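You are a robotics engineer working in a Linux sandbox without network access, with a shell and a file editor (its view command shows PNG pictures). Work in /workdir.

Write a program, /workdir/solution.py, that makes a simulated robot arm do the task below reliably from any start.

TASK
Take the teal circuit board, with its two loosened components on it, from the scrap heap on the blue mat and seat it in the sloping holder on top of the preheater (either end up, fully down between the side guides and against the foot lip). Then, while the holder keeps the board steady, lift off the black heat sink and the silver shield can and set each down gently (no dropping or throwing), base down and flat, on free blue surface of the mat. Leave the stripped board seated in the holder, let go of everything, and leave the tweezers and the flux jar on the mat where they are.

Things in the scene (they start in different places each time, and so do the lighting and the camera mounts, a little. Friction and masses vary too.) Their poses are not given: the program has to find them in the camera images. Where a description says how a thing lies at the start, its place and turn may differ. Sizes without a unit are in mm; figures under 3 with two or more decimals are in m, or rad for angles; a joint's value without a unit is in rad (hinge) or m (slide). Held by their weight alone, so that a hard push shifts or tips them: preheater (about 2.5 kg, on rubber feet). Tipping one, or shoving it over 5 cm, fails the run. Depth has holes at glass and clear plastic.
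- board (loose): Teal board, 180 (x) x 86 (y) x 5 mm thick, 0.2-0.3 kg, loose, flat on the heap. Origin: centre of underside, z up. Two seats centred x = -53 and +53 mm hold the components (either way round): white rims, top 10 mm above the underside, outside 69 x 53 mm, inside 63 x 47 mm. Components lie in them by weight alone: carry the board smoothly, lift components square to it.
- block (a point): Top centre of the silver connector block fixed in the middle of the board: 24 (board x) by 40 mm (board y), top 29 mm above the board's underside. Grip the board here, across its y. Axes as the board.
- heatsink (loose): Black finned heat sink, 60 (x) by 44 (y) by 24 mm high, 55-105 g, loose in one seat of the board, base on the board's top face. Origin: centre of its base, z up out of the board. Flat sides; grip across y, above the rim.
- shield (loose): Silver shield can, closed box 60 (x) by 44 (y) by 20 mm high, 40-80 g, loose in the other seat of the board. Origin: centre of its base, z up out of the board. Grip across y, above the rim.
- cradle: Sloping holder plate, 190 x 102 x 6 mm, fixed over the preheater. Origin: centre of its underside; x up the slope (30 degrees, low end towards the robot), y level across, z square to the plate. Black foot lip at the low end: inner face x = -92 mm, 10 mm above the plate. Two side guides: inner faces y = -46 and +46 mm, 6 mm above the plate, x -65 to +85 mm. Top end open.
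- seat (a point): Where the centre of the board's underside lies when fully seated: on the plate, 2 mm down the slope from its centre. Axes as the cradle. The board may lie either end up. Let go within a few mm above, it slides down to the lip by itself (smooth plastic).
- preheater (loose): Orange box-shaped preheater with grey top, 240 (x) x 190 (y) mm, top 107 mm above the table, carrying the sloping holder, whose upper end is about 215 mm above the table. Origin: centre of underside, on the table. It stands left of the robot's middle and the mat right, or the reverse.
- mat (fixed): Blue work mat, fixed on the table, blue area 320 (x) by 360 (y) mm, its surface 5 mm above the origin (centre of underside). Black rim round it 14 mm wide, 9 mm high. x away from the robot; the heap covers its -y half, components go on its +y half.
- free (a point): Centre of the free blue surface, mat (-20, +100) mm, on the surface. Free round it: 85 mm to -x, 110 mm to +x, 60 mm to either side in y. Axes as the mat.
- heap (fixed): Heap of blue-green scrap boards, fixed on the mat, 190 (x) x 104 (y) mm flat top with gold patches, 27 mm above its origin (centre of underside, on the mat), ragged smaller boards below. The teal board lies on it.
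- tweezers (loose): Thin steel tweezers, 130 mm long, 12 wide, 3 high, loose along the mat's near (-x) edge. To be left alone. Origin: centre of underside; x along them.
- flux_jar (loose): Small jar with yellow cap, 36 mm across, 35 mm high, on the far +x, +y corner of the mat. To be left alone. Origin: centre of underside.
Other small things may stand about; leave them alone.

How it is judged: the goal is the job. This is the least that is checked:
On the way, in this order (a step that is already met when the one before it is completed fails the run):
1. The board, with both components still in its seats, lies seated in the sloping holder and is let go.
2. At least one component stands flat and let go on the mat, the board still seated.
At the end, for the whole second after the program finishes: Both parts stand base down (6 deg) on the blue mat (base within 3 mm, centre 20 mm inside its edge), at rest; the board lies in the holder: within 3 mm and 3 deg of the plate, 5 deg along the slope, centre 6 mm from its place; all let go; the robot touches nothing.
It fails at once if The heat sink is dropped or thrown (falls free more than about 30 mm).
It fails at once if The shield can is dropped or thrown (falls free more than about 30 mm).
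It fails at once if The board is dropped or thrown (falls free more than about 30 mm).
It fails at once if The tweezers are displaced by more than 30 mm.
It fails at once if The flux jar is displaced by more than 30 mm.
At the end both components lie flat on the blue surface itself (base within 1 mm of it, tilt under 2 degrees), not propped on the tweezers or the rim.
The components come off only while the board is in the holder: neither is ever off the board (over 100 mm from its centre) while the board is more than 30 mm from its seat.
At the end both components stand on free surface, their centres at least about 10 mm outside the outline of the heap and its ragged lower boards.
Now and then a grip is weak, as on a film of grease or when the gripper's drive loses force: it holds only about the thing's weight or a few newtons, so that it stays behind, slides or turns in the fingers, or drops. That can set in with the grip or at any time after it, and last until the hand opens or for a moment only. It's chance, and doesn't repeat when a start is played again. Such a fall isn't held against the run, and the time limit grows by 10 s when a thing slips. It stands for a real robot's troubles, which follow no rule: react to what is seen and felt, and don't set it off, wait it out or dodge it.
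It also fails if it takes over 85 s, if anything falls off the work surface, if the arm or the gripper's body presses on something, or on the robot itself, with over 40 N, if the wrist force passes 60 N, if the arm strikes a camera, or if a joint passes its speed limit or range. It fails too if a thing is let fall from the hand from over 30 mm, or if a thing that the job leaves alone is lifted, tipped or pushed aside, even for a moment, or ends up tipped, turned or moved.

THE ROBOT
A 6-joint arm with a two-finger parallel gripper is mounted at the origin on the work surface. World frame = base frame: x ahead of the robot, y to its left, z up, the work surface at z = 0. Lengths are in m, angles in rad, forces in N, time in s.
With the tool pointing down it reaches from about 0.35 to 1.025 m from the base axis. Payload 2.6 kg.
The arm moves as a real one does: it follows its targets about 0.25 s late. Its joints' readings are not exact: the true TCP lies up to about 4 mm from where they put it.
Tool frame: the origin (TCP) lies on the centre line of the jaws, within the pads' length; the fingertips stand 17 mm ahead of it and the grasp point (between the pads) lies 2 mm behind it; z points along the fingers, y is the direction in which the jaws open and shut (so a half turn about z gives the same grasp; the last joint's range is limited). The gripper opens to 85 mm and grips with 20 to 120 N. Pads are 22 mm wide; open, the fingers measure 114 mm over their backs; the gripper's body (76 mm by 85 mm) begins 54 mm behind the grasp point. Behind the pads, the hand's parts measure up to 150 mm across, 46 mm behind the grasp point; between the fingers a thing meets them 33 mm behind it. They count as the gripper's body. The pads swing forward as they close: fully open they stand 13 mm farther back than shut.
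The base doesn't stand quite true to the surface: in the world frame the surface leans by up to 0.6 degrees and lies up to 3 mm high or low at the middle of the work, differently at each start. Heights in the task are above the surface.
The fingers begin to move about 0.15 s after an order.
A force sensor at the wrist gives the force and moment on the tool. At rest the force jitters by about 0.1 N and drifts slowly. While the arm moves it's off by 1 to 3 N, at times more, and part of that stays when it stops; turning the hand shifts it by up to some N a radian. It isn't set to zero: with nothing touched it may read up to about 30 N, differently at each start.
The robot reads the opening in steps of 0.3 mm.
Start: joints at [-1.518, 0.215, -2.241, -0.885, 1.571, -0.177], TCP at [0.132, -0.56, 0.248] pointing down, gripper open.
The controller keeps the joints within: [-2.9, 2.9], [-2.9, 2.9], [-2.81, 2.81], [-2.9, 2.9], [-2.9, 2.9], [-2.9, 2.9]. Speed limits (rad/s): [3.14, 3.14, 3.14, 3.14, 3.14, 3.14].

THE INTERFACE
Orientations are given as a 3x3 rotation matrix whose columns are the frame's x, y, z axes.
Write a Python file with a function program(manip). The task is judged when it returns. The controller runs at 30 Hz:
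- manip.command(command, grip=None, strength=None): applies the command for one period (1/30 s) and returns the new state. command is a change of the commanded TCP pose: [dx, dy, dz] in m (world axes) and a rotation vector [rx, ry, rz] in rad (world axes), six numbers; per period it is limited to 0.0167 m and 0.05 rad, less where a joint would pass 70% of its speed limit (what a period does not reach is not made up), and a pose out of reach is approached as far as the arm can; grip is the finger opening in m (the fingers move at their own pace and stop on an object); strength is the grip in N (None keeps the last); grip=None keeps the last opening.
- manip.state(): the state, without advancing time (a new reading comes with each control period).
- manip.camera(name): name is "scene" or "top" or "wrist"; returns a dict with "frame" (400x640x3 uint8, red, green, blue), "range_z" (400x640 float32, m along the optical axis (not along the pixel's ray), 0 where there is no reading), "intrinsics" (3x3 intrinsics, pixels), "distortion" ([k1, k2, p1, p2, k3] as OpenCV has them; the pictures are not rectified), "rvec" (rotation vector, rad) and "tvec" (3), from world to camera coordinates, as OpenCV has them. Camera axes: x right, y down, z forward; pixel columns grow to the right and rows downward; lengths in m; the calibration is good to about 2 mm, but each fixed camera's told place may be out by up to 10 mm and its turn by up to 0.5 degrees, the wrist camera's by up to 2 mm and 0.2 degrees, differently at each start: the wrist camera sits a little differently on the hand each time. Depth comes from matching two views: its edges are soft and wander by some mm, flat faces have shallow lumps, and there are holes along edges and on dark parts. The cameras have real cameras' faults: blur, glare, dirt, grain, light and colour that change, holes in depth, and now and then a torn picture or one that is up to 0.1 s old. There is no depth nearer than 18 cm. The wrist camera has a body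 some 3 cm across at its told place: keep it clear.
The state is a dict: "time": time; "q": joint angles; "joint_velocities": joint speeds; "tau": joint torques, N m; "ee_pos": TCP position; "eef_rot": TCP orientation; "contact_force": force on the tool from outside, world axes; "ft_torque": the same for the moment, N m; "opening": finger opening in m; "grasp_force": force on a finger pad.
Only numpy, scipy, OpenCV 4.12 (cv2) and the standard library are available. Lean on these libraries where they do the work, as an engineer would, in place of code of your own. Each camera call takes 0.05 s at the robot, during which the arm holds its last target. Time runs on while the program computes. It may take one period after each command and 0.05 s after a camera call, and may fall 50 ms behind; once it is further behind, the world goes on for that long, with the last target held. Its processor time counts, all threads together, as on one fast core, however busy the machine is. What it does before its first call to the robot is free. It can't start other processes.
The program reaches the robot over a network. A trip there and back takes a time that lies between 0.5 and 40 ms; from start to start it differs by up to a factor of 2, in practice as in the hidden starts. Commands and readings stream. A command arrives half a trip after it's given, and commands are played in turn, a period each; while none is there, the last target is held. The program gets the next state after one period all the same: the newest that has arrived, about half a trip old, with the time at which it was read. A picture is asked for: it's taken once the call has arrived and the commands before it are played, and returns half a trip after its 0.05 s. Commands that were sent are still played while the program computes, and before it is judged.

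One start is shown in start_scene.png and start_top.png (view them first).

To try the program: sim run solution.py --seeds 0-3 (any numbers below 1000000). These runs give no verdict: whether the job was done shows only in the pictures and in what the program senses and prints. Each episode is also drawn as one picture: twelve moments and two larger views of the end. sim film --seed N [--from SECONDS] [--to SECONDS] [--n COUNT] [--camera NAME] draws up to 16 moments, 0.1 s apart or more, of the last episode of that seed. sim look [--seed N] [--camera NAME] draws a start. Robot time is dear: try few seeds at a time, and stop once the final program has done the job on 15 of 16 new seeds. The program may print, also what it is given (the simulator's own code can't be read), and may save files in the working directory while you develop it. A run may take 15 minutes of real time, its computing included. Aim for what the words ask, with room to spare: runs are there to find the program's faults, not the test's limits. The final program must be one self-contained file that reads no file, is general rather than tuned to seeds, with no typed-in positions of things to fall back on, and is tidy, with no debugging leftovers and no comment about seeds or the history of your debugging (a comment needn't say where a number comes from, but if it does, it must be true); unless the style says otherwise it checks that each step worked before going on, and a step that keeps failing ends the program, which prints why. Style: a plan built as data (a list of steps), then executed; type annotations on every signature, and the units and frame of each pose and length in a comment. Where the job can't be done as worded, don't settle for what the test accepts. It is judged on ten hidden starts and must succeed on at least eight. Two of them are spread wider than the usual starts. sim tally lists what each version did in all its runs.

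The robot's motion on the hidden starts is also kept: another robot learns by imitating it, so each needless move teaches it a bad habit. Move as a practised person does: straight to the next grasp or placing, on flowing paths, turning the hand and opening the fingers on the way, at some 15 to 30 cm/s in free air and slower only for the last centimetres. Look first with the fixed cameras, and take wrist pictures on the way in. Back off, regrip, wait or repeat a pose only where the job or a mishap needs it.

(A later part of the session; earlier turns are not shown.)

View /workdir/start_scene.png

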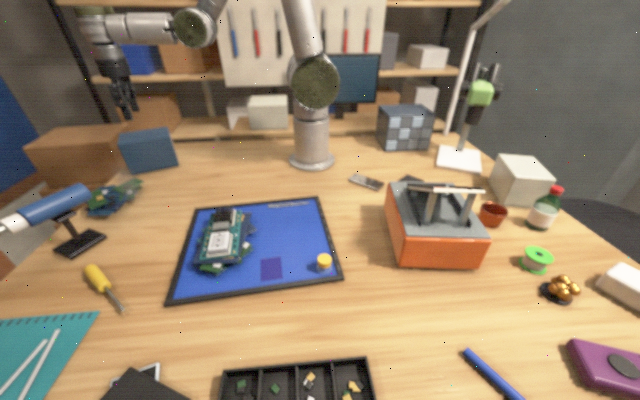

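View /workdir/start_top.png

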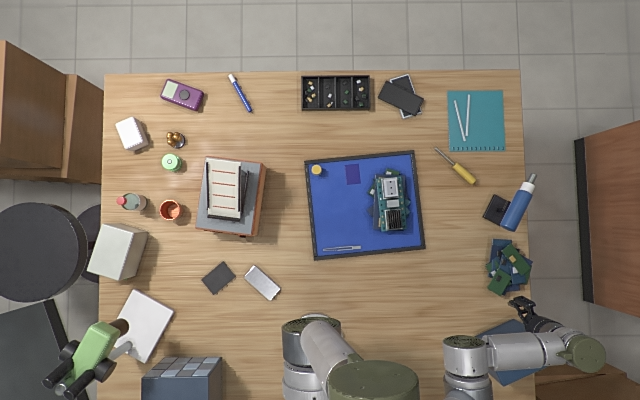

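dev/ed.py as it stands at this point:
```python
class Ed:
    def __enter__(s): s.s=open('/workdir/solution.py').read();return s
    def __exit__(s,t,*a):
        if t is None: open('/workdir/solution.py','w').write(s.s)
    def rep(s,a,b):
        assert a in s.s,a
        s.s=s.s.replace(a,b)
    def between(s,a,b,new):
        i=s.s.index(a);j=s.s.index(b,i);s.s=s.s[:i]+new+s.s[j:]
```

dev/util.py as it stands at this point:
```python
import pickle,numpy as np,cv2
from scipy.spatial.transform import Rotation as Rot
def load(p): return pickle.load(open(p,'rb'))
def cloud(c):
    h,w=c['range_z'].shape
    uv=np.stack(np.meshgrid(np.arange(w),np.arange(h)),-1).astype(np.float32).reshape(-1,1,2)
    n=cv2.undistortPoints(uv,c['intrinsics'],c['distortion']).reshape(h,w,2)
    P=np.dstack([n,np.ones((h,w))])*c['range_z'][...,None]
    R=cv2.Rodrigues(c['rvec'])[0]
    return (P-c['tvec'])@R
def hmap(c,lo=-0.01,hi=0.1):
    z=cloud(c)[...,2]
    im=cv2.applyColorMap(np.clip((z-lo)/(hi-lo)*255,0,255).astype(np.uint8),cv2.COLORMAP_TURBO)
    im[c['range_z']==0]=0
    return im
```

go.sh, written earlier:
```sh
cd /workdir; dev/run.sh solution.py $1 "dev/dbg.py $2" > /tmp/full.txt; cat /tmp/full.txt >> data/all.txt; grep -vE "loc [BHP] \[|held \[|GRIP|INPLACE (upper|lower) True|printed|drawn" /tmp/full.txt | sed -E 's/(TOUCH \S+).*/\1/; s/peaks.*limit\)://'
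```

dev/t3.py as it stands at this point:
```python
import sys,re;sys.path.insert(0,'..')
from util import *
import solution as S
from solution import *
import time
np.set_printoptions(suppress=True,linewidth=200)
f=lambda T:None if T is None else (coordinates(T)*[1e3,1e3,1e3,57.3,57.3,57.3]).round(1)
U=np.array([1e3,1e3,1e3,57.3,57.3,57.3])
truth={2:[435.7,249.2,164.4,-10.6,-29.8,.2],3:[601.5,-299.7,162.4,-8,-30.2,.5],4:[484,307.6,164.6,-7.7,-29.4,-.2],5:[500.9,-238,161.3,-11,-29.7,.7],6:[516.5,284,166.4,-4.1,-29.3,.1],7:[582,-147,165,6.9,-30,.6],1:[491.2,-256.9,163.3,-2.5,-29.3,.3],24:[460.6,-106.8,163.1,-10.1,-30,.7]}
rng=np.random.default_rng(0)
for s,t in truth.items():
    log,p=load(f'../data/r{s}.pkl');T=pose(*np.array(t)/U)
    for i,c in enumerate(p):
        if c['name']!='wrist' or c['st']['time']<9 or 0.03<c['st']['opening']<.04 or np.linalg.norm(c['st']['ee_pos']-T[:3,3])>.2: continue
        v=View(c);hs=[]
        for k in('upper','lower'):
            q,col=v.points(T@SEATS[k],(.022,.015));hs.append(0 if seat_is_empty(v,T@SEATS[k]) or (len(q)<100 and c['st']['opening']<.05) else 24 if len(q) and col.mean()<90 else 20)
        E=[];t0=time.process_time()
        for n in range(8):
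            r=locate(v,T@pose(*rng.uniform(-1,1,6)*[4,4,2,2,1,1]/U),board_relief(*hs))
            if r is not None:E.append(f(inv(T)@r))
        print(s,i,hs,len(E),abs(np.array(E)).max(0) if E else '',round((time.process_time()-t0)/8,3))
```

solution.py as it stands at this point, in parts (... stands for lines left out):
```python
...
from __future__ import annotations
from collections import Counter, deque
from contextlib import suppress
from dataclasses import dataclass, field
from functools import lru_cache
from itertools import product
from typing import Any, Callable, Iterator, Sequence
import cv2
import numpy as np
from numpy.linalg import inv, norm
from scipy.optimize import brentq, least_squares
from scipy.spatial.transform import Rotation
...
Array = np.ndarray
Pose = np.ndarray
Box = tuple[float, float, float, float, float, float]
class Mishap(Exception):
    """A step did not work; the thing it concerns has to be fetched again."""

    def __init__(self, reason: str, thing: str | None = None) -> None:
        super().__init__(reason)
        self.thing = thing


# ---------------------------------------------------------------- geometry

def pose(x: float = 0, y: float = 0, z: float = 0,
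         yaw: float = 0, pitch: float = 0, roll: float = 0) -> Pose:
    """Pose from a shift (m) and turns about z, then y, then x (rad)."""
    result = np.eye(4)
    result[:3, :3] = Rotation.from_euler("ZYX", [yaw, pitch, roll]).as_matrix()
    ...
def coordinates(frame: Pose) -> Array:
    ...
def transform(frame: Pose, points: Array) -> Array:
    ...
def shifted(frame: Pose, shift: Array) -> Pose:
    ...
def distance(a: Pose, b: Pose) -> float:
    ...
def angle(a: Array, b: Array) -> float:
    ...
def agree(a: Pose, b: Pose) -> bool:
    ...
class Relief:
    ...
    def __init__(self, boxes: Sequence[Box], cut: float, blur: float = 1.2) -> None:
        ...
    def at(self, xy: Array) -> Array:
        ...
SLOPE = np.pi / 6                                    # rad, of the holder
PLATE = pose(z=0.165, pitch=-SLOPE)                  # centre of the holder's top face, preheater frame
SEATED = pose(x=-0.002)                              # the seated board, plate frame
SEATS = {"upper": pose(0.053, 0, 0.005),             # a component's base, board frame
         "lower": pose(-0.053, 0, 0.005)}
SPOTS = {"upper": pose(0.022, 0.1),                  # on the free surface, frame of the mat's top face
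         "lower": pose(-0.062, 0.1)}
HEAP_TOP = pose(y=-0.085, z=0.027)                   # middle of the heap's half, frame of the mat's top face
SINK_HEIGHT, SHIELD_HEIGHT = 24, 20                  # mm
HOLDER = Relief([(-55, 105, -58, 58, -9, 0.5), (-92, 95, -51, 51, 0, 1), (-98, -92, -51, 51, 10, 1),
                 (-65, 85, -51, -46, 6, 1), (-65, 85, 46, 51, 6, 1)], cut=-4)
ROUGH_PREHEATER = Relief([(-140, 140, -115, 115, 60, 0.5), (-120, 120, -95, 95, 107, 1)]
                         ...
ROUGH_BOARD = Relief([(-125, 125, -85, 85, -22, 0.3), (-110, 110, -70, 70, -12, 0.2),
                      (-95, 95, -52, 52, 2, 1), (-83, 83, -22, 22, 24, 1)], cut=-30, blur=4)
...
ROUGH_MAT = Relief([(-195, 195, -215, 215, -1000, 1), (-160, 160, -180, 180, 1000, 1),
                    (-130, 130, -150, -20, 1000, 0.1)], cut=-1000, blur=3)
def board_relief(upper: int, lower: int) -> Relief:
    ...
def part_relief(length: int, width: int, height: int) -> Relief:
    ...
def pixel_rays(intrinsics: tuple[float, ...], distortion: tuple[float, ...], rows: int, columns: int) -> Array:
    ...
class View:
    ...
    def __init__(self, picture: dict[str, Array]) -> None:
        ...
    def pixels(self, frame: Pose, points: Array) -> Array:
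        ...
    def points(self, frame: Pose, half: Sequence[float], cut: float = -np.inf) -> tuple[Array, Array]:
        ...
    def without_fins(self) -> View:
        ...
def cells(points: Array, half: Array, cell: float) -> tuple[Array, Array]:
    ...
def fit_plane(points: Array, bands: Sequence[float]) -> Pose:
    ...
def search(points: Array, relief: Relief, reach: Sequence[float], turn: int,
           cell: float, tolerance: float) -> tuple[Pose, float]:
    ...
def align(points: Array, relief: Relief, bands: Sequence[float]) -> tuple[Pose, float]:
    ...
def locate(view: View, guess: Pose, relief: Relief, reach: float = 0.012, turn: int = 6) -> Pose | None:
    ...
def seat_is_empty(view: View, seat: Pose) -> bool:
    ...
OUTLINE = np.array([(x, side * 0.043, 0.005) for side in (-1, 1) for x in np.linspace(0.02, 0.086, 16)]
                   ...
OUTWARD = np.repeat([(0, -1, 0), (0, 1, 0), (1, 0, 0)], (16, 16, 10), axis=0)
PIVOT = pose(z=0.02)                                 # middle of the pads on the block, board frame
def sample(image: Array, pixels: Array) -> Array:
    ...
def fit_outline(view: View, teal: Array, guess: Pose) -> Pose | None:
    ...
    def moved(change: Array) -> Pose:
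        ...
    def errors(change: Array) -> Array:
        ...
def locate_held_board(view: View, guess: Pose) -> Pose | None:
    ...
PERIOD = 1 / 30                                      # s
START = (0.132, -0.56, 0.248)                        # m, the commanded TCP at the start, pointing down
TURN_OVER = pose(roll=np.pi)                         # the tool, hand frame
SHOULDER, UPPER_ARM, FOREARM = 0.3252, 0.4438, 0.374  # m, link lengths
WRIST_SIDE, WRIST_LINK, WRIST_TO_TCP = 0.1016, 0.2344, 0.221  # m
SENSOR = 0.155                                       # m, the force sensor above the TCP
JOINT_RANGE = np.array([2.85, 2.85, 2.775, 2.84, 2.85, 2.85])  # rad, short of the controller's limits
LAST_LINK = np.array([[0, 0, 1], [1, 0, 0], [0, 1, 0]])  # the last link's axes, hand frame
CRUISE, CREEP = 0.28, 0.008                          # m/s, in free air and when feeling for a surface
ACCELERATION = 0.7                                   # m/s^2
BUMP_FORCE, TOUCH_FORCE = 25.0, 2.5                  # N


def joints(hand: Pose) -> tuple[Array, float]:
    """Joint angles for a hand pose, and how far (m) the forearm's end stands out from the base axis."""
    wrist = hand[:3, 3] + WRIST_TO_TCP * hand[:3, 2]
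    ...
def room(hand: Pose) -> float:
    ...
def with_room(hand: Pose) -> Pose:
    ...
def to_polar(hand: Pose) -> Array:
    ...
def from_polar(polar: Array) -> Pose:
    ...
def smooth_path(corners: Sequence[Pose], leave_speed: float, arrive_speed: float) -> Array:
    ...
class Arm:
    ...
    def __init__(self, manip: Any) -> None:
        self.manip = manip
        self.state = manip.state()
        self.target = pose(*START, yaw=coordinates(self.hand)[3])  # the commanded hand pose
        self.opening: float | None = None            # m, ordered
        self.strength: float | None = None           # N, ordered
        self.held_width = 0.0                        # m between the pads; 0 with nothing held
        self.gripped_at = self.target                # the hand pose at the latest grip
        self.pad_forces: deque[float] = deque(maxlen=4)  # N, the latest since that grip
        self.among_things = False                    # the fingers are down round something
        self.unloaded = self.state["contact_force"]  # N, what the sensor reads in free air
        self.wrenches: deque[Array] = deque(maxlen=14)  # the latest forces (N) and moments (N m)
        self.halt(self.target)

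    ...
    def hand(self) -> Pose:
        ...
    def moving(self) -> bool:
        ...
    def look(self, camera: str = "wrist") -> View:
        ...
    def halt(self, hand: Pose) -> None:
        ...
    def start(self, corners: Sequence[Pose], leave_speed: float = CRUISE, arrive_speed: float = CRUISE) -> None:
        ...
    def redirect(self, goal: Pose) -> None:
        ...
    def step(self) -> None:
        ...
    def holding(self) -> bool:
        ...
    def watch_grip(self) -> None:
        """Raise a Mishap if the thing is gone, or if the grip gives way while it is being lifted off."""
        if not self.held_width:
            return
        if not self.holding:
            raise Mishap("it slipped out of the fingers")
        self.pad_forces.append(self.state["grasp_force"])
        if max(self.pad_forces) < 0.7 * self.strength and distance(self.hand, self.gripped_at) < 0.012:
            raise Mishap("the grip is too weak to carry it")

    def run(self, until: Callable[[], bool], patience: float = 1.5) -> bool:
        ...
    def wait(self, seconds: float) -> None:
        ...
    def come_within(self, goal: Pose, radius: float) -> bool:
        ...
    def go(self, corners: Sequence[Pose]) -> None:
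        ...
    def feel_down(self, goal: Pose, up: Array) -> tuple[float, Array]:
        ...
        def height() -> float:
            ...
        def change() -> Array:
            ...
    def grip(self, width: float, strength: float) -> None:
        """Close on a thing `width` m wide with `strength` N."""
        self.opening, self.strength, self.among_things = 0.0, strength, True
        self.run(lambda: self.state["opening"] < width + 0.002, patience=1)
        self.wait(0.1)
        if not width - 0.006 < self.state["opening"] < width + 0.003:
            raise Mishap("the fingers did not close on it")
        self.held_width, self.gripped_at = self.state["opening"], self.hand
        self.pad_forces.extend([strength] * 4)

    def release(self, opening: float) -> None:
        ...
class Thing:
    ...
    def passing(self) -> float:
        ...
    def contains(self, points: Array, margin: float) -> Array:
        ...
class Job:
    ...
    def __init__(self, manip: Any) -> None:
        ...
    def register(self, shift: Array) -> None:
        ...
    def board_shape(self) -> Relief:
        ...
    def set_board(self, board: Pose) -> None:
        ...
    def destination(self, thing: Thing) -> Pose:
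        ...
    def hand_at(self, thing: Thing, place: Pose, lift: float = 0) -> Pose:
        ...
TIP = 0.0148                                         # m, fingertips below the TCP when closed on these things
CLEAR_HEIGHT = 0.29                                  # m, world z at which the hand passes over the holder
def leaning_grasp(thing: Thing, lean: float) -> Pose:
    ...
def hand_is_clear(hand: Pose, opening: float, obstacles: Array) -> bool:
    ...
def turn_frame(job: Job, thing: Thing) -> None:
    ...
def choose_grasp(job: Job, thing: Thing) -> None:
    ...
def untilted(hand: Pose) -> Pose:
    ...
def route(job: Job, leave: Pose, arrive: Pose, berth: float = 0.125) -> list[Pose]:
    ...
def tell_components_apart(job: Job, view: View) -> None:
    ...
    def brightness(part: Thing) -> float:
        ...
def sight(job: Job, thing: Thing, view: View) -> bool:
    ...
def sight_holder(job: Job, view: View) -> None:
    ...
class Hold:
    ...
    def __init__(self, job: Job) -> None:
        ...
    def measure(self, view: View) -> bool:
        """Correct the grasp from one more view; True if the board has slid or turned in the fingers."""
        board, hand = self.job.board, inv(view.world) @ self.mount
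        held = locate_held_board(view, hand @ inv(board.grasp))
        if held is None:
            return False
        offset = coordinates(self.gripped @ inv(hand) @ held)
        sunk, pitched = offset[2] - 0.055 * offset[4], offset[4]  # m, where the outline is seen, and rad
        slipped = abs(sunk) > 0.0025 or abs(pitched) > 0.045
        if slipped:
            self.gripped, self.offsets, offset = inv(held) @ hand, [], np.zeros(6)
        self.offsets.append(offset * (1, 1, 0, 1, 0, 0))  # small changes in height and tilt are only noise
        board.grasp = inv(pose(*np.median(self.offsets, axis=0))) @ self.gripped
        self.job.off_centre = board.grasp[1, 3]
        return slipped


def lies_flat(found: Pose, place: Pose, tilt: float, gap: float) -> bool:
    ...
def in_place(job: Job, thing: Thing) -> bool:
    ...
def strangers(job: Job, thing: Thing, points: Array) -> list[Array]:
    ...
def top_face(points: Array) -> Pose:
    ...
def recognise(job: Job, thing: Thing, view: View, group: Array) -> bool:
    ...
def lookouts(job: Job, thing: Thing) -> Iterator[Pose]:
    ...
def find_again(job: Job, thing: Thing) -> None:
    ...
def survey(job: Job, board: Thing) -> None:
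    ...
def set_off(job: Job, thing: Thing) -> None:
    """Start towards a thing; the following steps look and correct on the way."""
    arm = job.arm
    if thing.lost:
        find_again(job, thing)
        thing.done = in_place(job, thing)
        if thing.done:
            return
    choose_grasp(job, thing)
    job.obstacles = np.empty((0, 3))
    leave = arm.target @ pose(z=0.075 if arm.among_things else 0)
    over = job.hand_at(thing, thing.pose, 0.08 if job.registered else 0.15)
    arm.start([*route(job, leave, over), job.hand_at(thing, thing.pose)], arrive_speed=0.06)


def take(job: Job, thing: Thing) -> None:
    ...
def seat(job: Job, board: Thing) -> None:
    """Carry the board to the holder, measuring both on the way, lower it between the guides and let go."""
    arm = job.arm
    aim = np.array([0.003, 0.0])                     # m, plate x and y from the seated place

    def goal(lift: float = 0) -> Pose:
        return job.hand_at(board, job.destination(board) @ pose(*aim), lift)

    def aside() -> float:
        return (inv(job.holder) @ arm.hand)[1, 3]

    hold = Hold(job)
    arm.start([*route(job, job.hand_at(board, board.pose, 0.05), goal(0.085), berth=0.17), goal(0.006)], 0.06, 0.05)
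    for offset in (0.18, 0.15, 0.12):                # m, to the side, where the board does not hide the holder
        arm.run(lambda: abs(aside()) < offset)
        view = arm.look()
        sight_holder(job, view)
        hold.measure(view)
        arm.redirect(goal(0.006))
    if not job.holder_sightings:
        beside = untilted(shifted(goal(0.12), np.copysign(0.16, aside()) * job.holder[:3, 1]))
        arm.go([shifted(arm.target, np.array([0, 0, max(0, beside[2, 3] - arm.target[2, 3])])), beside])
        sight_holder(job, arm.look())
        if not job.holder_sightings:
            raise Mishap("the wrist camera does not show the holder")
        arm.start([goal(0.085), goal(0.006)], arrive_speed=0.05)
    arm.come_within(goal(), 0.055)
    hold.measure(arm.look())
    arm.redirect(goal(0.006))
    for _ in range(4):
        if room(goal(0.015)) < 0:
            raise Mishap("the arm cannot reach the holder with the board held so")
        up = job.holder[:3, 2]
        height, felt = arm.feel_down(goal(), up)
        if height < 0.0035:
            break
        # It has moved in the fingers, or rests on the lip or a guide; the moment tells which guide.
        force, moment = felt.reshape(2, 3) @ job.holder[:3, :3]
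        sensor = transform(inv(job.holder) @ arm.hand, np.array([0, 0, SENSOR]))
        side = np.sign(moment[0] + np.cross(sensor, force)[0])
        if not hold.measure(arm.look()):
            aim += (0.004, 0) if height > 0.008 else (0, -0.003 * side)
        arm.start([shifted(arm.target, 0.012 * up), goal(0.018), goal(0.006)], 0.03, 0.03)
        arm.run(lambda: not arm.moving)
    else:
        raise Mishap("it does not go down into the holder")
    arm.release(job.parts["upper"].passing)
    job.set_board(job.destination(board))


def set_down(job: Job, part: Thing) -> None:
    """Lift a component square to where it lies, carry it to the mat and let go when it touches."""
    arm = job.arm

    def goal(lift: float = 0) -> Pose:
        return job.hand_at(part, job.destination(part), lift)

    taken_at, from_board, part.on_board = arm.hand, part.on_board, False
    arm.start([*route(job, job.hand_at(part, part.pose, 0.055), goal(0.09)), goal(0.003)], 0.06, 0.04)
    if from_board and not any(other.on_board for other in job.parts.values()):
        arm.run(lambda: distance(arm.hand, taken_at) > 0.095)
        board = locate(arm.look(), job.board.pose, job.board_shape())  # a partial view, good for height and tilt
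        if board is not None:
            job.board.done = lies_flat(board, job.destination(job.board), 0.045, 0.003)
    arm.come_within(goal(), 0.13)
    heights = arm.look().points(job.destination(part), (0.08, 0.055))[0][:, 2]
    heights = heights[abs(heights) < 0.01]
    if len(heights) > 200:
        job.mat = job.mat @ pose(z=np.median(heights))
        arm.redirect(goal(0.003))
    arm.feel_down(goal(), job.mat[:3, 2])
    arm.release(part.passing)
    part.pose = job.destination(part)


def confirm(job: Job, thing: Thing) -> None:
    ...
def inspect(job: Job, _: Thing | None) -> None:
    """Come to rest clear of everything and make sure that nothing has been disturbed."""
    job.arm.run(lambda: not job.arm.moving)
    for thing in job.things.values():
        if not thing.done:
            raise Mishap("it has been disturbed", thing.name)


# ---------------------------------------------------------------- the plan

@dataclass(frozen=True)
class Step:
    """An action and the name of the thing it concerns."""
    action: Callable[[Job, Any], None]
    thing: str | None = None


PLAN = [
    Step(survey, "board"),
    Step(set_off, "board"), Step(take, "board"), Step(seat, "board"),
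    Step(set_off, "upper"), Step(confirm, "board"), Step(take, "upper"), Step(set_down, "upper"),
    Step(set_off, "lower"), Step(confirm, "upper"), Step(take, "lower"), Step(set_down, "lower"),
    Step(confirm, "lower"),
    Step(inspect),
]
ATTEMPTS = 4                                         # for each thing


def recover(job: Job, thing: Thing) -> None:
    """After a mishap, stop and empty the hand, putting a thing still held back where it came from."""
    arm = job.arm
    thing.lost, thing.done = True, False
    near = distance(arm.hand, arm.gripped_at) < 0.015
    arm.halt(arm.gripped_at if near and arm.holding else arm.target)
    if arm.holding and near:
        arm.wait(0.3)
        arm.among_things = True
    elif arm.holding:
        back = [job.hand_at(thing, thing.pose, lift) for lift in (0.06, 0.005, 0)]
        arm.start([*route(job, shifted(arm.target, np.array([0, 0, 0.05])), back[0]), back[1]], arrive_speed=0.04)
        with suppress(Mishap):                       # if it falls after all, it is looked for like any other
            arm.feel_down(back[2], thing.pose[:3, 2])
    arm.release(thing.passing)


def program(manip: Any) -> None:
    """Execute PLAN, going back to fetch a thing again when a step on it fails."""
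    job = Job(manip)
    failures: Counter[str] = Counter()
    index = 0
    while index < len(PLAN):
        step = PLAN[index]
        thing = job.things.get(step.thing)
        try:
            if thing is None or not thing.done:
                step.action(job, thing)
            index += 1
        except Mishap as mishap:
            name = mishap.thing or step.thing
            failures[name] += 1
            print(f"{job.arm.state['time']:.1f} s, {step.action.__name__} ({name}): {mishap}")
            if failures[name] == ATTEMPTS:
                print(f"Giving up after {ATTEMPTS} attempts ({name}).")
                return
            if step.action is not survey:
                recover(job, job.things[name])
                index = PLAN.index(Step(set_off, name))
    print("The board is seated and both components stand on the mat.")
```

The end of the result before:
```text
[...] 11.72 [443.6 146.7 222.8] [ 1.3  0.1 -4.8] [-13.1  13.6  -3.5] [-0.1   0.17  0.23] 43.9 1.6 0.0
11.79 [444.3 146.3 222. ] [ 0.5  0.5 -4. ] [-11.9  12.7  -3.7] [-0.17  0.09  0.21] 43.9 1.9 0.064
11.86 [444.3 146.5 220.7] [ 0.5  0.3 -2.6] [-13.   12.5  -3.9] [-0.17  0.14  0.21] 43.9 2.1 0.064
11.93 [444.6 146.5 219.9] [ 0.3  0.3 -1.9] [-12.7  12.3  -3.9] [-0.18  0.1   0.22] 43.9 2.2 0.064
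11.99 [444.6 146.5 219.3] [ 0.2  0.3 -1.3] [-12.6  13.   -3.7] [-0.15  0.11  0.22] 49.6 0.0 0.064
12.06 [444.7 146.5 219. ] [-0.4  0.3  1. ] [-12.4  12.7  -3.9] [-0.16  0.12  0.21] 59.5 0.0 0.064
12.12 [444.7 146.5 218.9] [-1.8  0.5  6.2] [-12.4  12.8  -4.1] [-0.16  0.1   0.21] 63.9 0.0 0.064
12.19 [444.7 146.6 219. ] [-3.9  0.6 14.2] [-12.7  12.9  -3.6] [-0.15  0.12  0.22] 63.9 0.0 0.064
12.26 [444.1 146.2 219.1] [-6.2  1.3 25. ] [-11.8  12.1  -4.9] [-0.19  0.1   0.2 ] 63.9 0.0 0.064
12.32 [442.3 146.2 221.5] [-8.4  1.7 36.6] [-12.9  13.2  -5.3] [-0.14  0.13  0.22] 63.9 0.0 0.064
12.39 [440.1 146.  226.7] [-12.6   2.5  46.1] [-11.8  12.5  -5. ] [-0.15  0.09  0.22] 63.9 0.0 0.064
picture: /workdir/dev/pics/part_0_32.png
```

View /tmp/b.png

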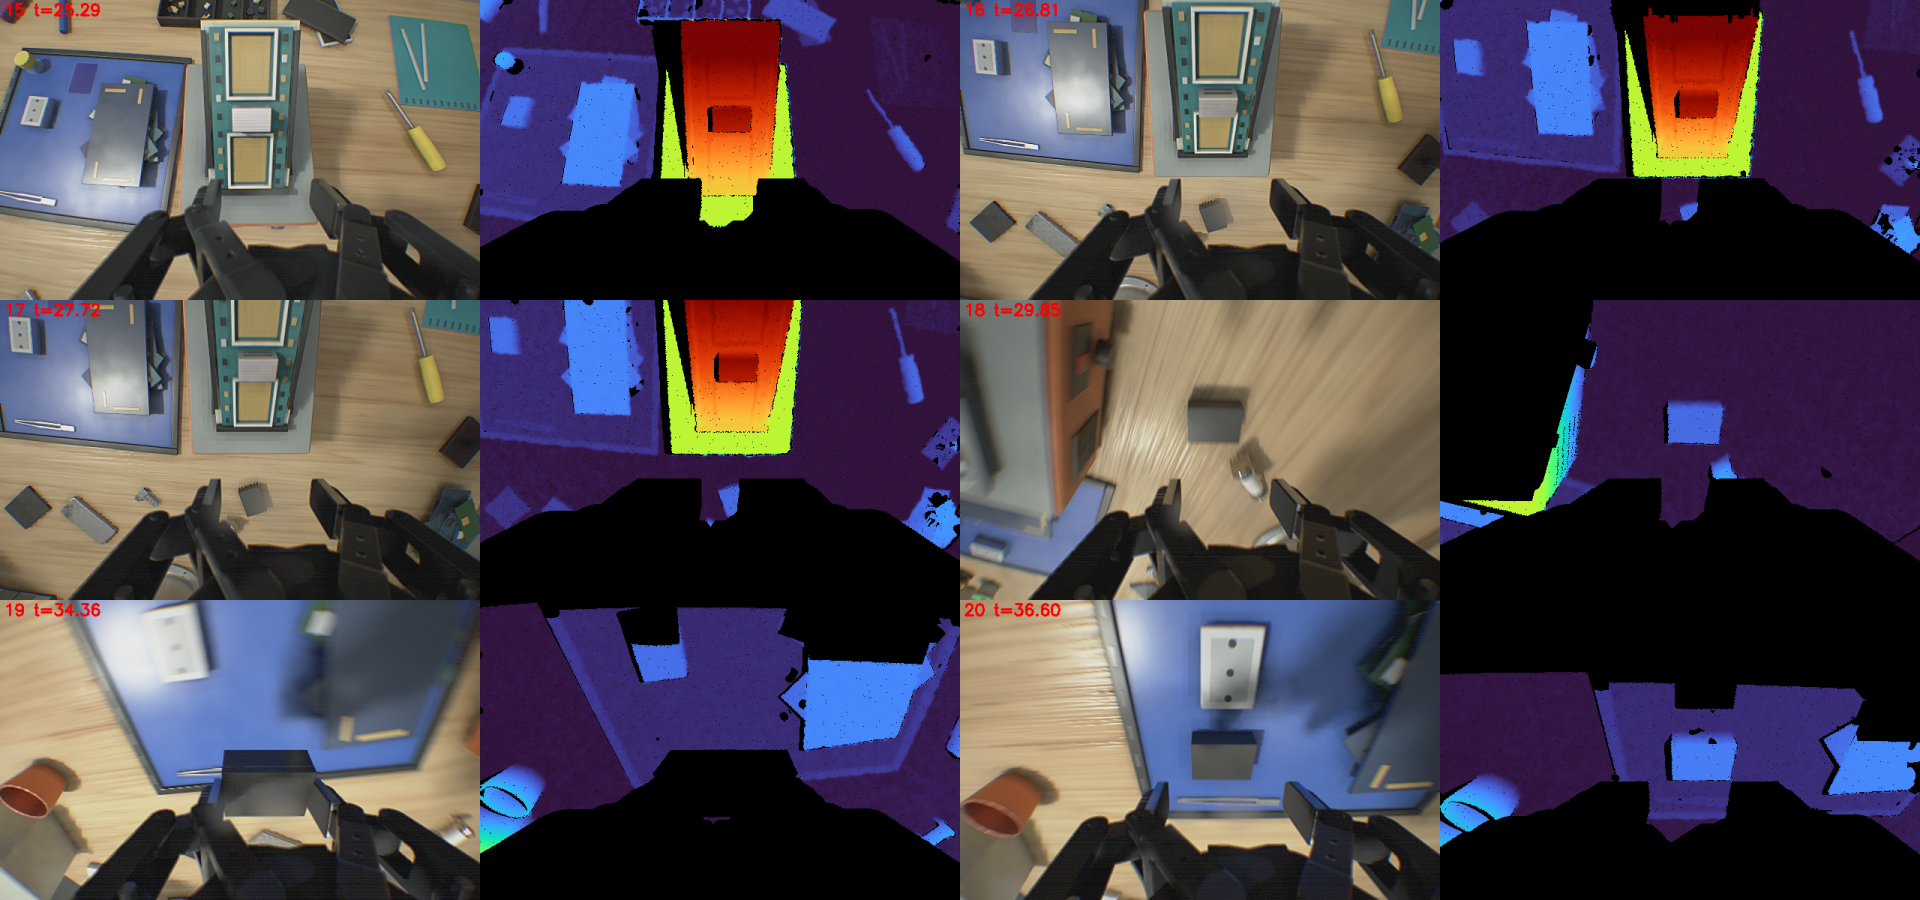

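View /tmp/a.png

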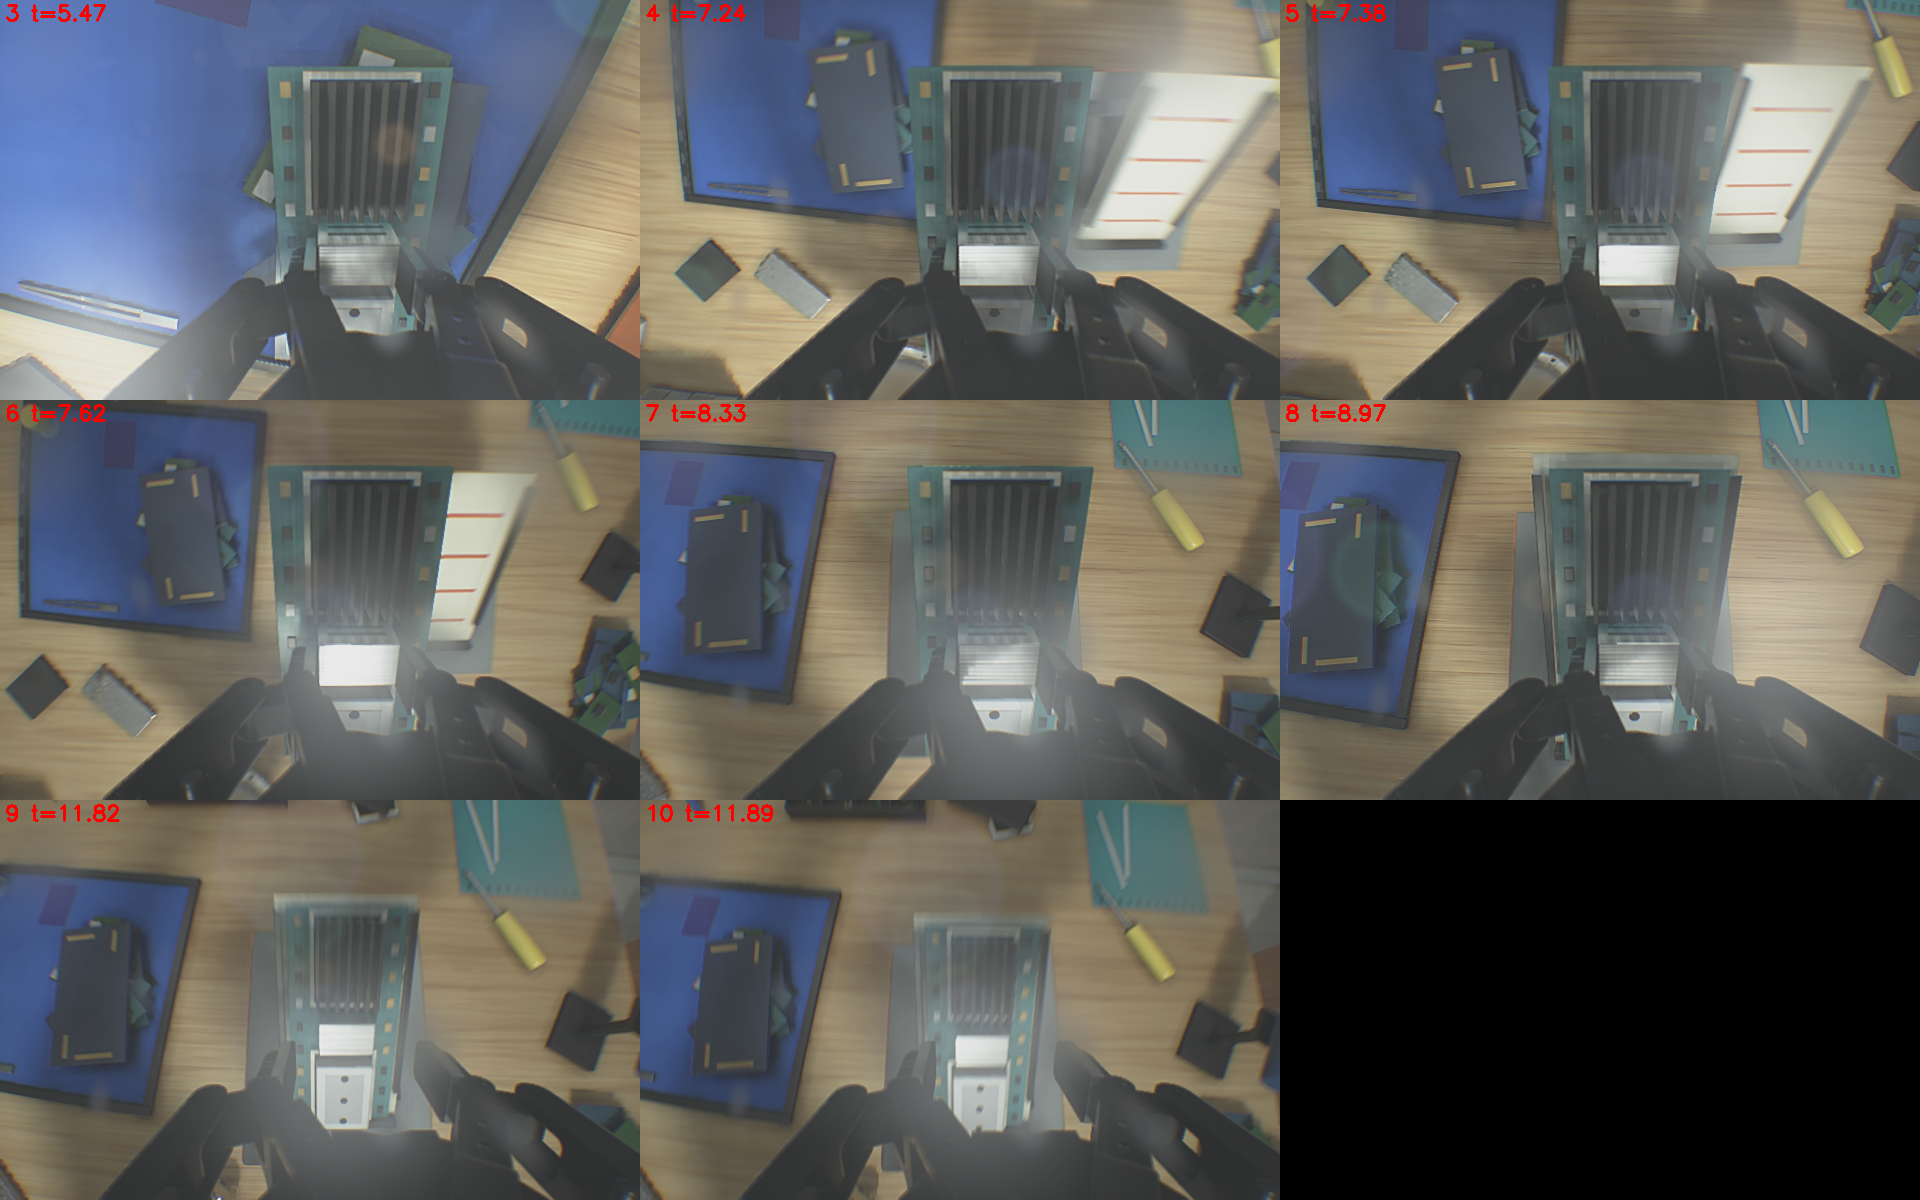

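```bash
cd /workdir/dev; python3 - <<'E'
from ed import Ed
with Ed() as e:
    e.rep("        self.pad_forces: deque[float] = deque(maxlen=4)  # N, the latest since that grip\n","")
    e.rep("        self.pad_forces.extend([strength] * 4)\n","")
    e.rep('''        self.pad_forces.append(self.state["grasp_force"])
        if max(self.pad_forces) < 0.7 * self.strength and distance(self.hand, self.gripped_at) < 0.012:
            raise Mishap("the grip is too weak to carry it")
''','''        if self.state["grasp_force"] < 0.7 * self.strength and distance(self.hand, self.gripped_at) < 0.002:
            raise WeakGrip("the grip gives way")
''')
    e.rep("or if the grip gives way while it is being lifted off.","or if the grip gives way before it has left its support.")
    e.rep('''# ---------------------------------------------------------------- geometry''','''class WeakGrip(Mishap):
    """The pads lost their force while the thing still rested where it was gripped."""


# ---------------------------------------------------------------- geometry''')
    e.between("def recover","def program",'''def recover(job: Job, thing: Thing, mishap: Mishap) -> None:
    """After a mishap, stop and empty the hand, putting a thing still held back where it came from."""
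    arm = job.arm
    thing.lost, thing.done = True, False
    arm.halt(arm.target)
    if isinstance(mishap, WeakGrip):
        arm.halt(arm.gripped_at)
        rise = 0.0
        for _ in range(6):
            arm.step()
            rise = max(rise, distance(arm.hand, arm.gripped_at))
        arm.among_things, thing.lost = True, rise > 0.0045  # any lower, it is still within its rim
    elif arm.holding:
        back = [job.hand_at(thing, thing.pose, lift) for lift in (0.06, 0.005, 0)]
        arm.start([*route(job, shifted(arm.target, np.array([0, 0, 0.05])), back[0]), back[1]], arrive_speed=0.04)
        with suppress(Mishap):                       # if it falls after all, it is looked for like any other
            arm.feel_down(back[2], thing.pose[:3, 2])
    arm.release(thing.passing)


''')
    e.rep("recover(job, job.things[name])","recover(job, job.things[name], mishap)")
    e.rep("ATTEMPTS = 4 ","ATTEMPTS = 6 ")
    e.rep('''    choose_grasp(job, thing)
''','''    elif arm.among_things and distance(arm.hand, job.hand_at(thing, thing.pose)) < 0.006:
        return                                       # the fingers are still round it
    choose_grasp(job, thing)
''')
    e.between("def take(","def seat(",'''def home_in(job: Job, thing: Thing) -> None:
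    """Go on to the thing, correcting the path, once two measurements of its pose agree."""
    arm = job.arm
    if arm.among_things:
        return
    seen = [thing.pose] if job.registered else []
    for radius in (0.115, 0.105, 0.1) if seen else (0.2, 0.125, 0.11, 0.1):
        arm.come_within(job.hand_at(thing, thing.pose), radius)
        view = arm.look()
        if sight(job, thing, view):
            arm.redirect(job.hand_at(thing, thing.pose))
            if any(agree(thing.pose, earlier) for earlier in seen):
                break
            seen.append(thing.pose)
    else:
        raise Mishap("the wrist camera does not show it clearly")
    if thing.on_board and seat_is_empty(view, thing.pose):
        raise Mishap("it is not in its seat")
    arm.opening = thing.passing
    if not arm.come_within(job.hand_at(thing, thing.pose), 0.002):
        raise Mishap("the hand did not arrive")


def grip(job: Job, thing: Thing) -> None:
    """Close the fingers on the thing and note how it sits in them."""
    job.arm.grip(thing.width / 1000, thing.strength)
    short = (inv(thing.pose) @ job.arm.hand - thing.grasp)[:3, 3]
    thing.grasp = shifted(thing.grasp, short * (1, 0, 1))  # across y the jaws centre it


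''')
    e.between("PLAN = [","ATTEMPTS",'''PLAN = [
    Step(survey, "board"),
    Step(set_off, "board"),
    Step(home_in, "board"), Step(grip, "board"), Step(seat, "board"),
    Step(set_off, "upper"), Step(confirm, "board"),
    Step(home_in, "upper"), Step(grip, "upper"), Step(set_down, "upper"),
    Step(set_off, "lower"), Step(confirm, "upper"),
    Step(home_in, "lower"), Step(grip, "lower"), Step(set_down, "lower"),
    Step(confirm, "lower"),
    Step(inspect),
]
''')
    e.rep("    taken_at, from_board, part.on_board = arm.hand, part.on_board, False\n","")
    e.rep("goal(0.003)], 0.06, 0.04)\n","goal(0.003)], LIFT_OFF, 0.04)\n    arm.run(lambda: distance(arm.hand, arm.gripped_at) > 0.005)\n    from_board, part.on_board = part.on_board, False\n")
    e.rep("distance(arm.hand, taken_at)","distance(arm.hand, arm.gripped_at)")
    e.rep("goal(0.085), berth=0.17), goal(0.006)], 0.06, 0.05)","over(), berth=0.17), goal(0.006)], LIFT_OFF, 0.05)")
    e.rep("arm.start([goal(0.085), goal(0.006)]","arm.start([over(), goal(0.006)]")
    e.rep('''    def aside() -> float:''','''    def over() -> Pose:
        return shifted(goal(0.085), 0.015 * job.holder[:3, 0])  # coming from up the slope clears the lip

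    def aside() -> float:''')
    e.rep("np.array([0.003, 0.0]) ","np.array([0.004, 0.0]) ")
    e.rep("if height < 0.0035:","if height < 0.0045:")
    e.rep("slipped = abs(sunk) > 0.0025 or abs(pitched) > 0.045","slipped = not -0.003 < risen < 0.005 or abs(pitched) > 0.045")
    e.rep("sunk, pitched =","risen, pitched =")
    e.rep("ACCELERATION = 0.7 ","LIFT_OFF = 0.045                                     # m/s, while a thing leaves its support\nACCELERATION = 0.7 ")
E
cat > peaks.py <<'E'
from util import *
import sys
for s in sys.argv[1:]:
    log,p=load(f'../data/r{s}.pkl');F=np.array([l['contact_force'] for l in log]);n=np.linalg.norm(F-F[0],axis=1);i=n.argmax();V=abs(np.array([l['joint_velocities'] for l in log]));k=V.max(1).argmax()
    print(s,'F',round(n[i]),'t',round(log[i]['time'],2),'open',round(log[i]['opening'],3),'| qd',V[k].round(2),round(log[k]['time'],2),log[k]['ee_pos'].round(2))
E
python3 peaks.py 15 18 20 28 29 30 31 32;  sh go.sh 33-44
```

```text
15 F 21 t 4.22 open 0.039 | qd [0.33 1.51 0.02 1.83 0.23 0.26] 7.82 [0.42 0.2  0.27]
18 F 11 t 30.05 open 0.043 | qd [0.35 1.32 0.12 1.53 0.36 0.28] 8.09 [ 0.38 -0.26  0.26]
20 F 14 t 24.49 open 0.043 | qd [0.5  1.13 0.26 1.63 0.59 0.39] 12.74 [ 0.43 -0.18  0.27]
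28 F 16 t 20.74 open 0.043 | qd [0.59 0.88 0.1  1.35 0.14 0.52] 16.0 [0.46 0.13 0.25]
29 F 24 t 25.82 open 0.043 | qd [0.51 0.94 0.35 1.63 0.12 0.5 ] 15.86 [0.42 0.11 0.28]
30 F 11 t 23.07 open 0.043 | qd [0.56 1.3  0.03 1.67 0.56 0.45] 17.83 [0.39 0.28 0.25]
31 F 10 t 26.96 open 0.043 | qd [0.22 0.82 0.28 1.07 0.   0.12] 4.67 [0.44 0.2  0.17]
32 F 34 t 31.08 open 0.059 | qd [0.34 0.38 0.76 1.74 0.54 0.25] 26.13 [ 0.46 -0.17  0.27]
seed 33: ran (27.92 s, 0.16 s of it while the program computed)
   {'wrist_N': 7.51, 'joint_speed': 0.45}
    9.91 TOUCH -0.2
    10.78 INPLACE board True [-0.3  0.5  0.2 -0.4 -0.1 -0.1]
    16.44 TOUCH 0.9
    25.48 TOUCH 0.3
    The board is seated and both components stand on the mat.
seed 34: ran (23.2 s, 0.14 s of it while the program computed)
   {'wrist_N': 13.1, 'joint_speed': 0.47}
    8.49 TOUCH 0.5
    9.36 INPLACE board True [ 0.2  0.7  0.6 -0.3  0.1 -0.3]
    14.12 TOUCH 0.9
    18.93 WEAK 5.8
    18.99 weak over 40.2
    20.77 TOUCH 4.9
    The board is seated and both components stand on the mat.
seed 35: ran (27.04 s, 0.17 s of it while the program computed)
   {'wrist_N': 12.63, 'joint_speed': 0.52}
    9.62 TOUCH -0.0
    10.48 INPLACE board True [-0.4  1.6 -0.2 -0.5 -0.1  0.1]
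    16.08 TOUCH 0.2
    24.62 TOUCH 0.3
    The board is seated and both components stand on the mat.
seed 36: ran (23.45 s, 0.32 s of it while the program computed)
   {'wrist_N': 9.95, 'joint_speed': 0.38}
    8.72 TOUCH -0.2
    9.62 INPLACE board True [-1.7  0.1  0.1 -0.4  0.1 -0.3]
    14.43 TOUCH 0.4
    18.67 WEAK 6.8
    18.73 weak over 42.2
    20.97 TOUCH 3.1
    The board is seated and both components stand on the mat.
seed 37: ran (27.18 s, 0.27 s of it while the program computed)
   {'wrist_N': 8.38, 'joint_speed': 0.47}
    9.72 TOUCH -0.2
    10.59 INPLACE board True [ 0.2  0.3 -0.2 -0.3 -0.1 -0.1]
    16.07 TOUCH 0.8
    24.73 TOUCH 0.5
    The board is seated and both components stand on the mat.
seed 38: ran (26.67 s, 0.19 s of it while the program computed)
   {'wrist_N': 8.51, 'joint_speed': 0.59}
    4.5 s, seat (board): the grip gives way
    10.33 TOUCH 0.3
    11.20 INPLACE board True [-1.7  0.8  0.  -0.   0.  -0.1]
    16.34 TOUCH 0.4
    24.23 TOUCH 0.4
    The board is seated and both components stand on the mat.
seed 39: ran (29.38 s, 0.34 s of it while the program computed)
   {'wrist_N': 10.09, 'joint_speed': 0.48}
    10.42 TOUCH -0.0
    11.28 INPLACE board True [ 0.3  0.7  0.3 -0.2 -0.1 -0.1]
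    17.34 TOUCH 0.5
    26.95 TOUCH 0.2
    The board is seated and both components stand on the mat.
seed 40: ran (27.92 s, 0.33 s of it while the program computed)
   {'wrist_N': 7.65, 'joint_speed': 0.51}
    9.81 TOUCH -0.1
    10.68 INPLACE board True [ 0.2  0.2  0.1 -0.1 -0.  -0.1]
    16.45 TOUCH -0.1
    25.46 TOUCH -0.2
    The board is seated and both components stand on the mat.
seed 41: ran (23.68 s, 0.32 s of it while the program computed)
   {'wrist_N': 9.72, 'joint_speed': 0.34}
    9.04 TOUCH 0.1
    9.91 INPLACE board True [-0.7  0.7  0.4 -0.5 -0.  -0.2]
    14.66 TOUCH 0.6
    21.23 TOUCH 0.3
    The board is seated and both components stand on the mat.
seed 42: ran (25.28 s, 0.28 s of it while the program computed)
   {'wrist_N': 9.58, 'joint_speed': 0.45}
    9.28 TOUCH 0.0
    10.14 INPLACE board True [-0.3  0.9  0.3 -0.1  0.  -0.1]
    15.22 TOUCH 0.9
    22.87 TOUCH 0.8
    The board is seated and both components stand on the mat.
seed 43: ran (23.43 s, 0.33 s of it while the program computed)
   {'wrist_N': 15.39, 'joint_speed': 0.38}
    8.61 TOUCH -0.1
    9.51 INPLACE board True [-1.6  0.4  0.7 -0.  -0.1 -0. ]
    14.26 TOUCH 1.1
    20.95 TOUCH 0.6
    The board is seated and both components stand on the mat.
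seed 44: ran (24.72 s, 0.28 s of it while the program computed)
   {'wrist_N': 13.65, 'joint_speed': 0.55}
    9.20 TOUCH 0.1
    10.07 INPLACE board True [-0.8 -0.4  0.5 -0.  -0.  -0.3]
    14.88 TOUCH 1.0
    22.29 TOUCH 0.4
    The board is seated and both components stand on the mat.
12 run
```

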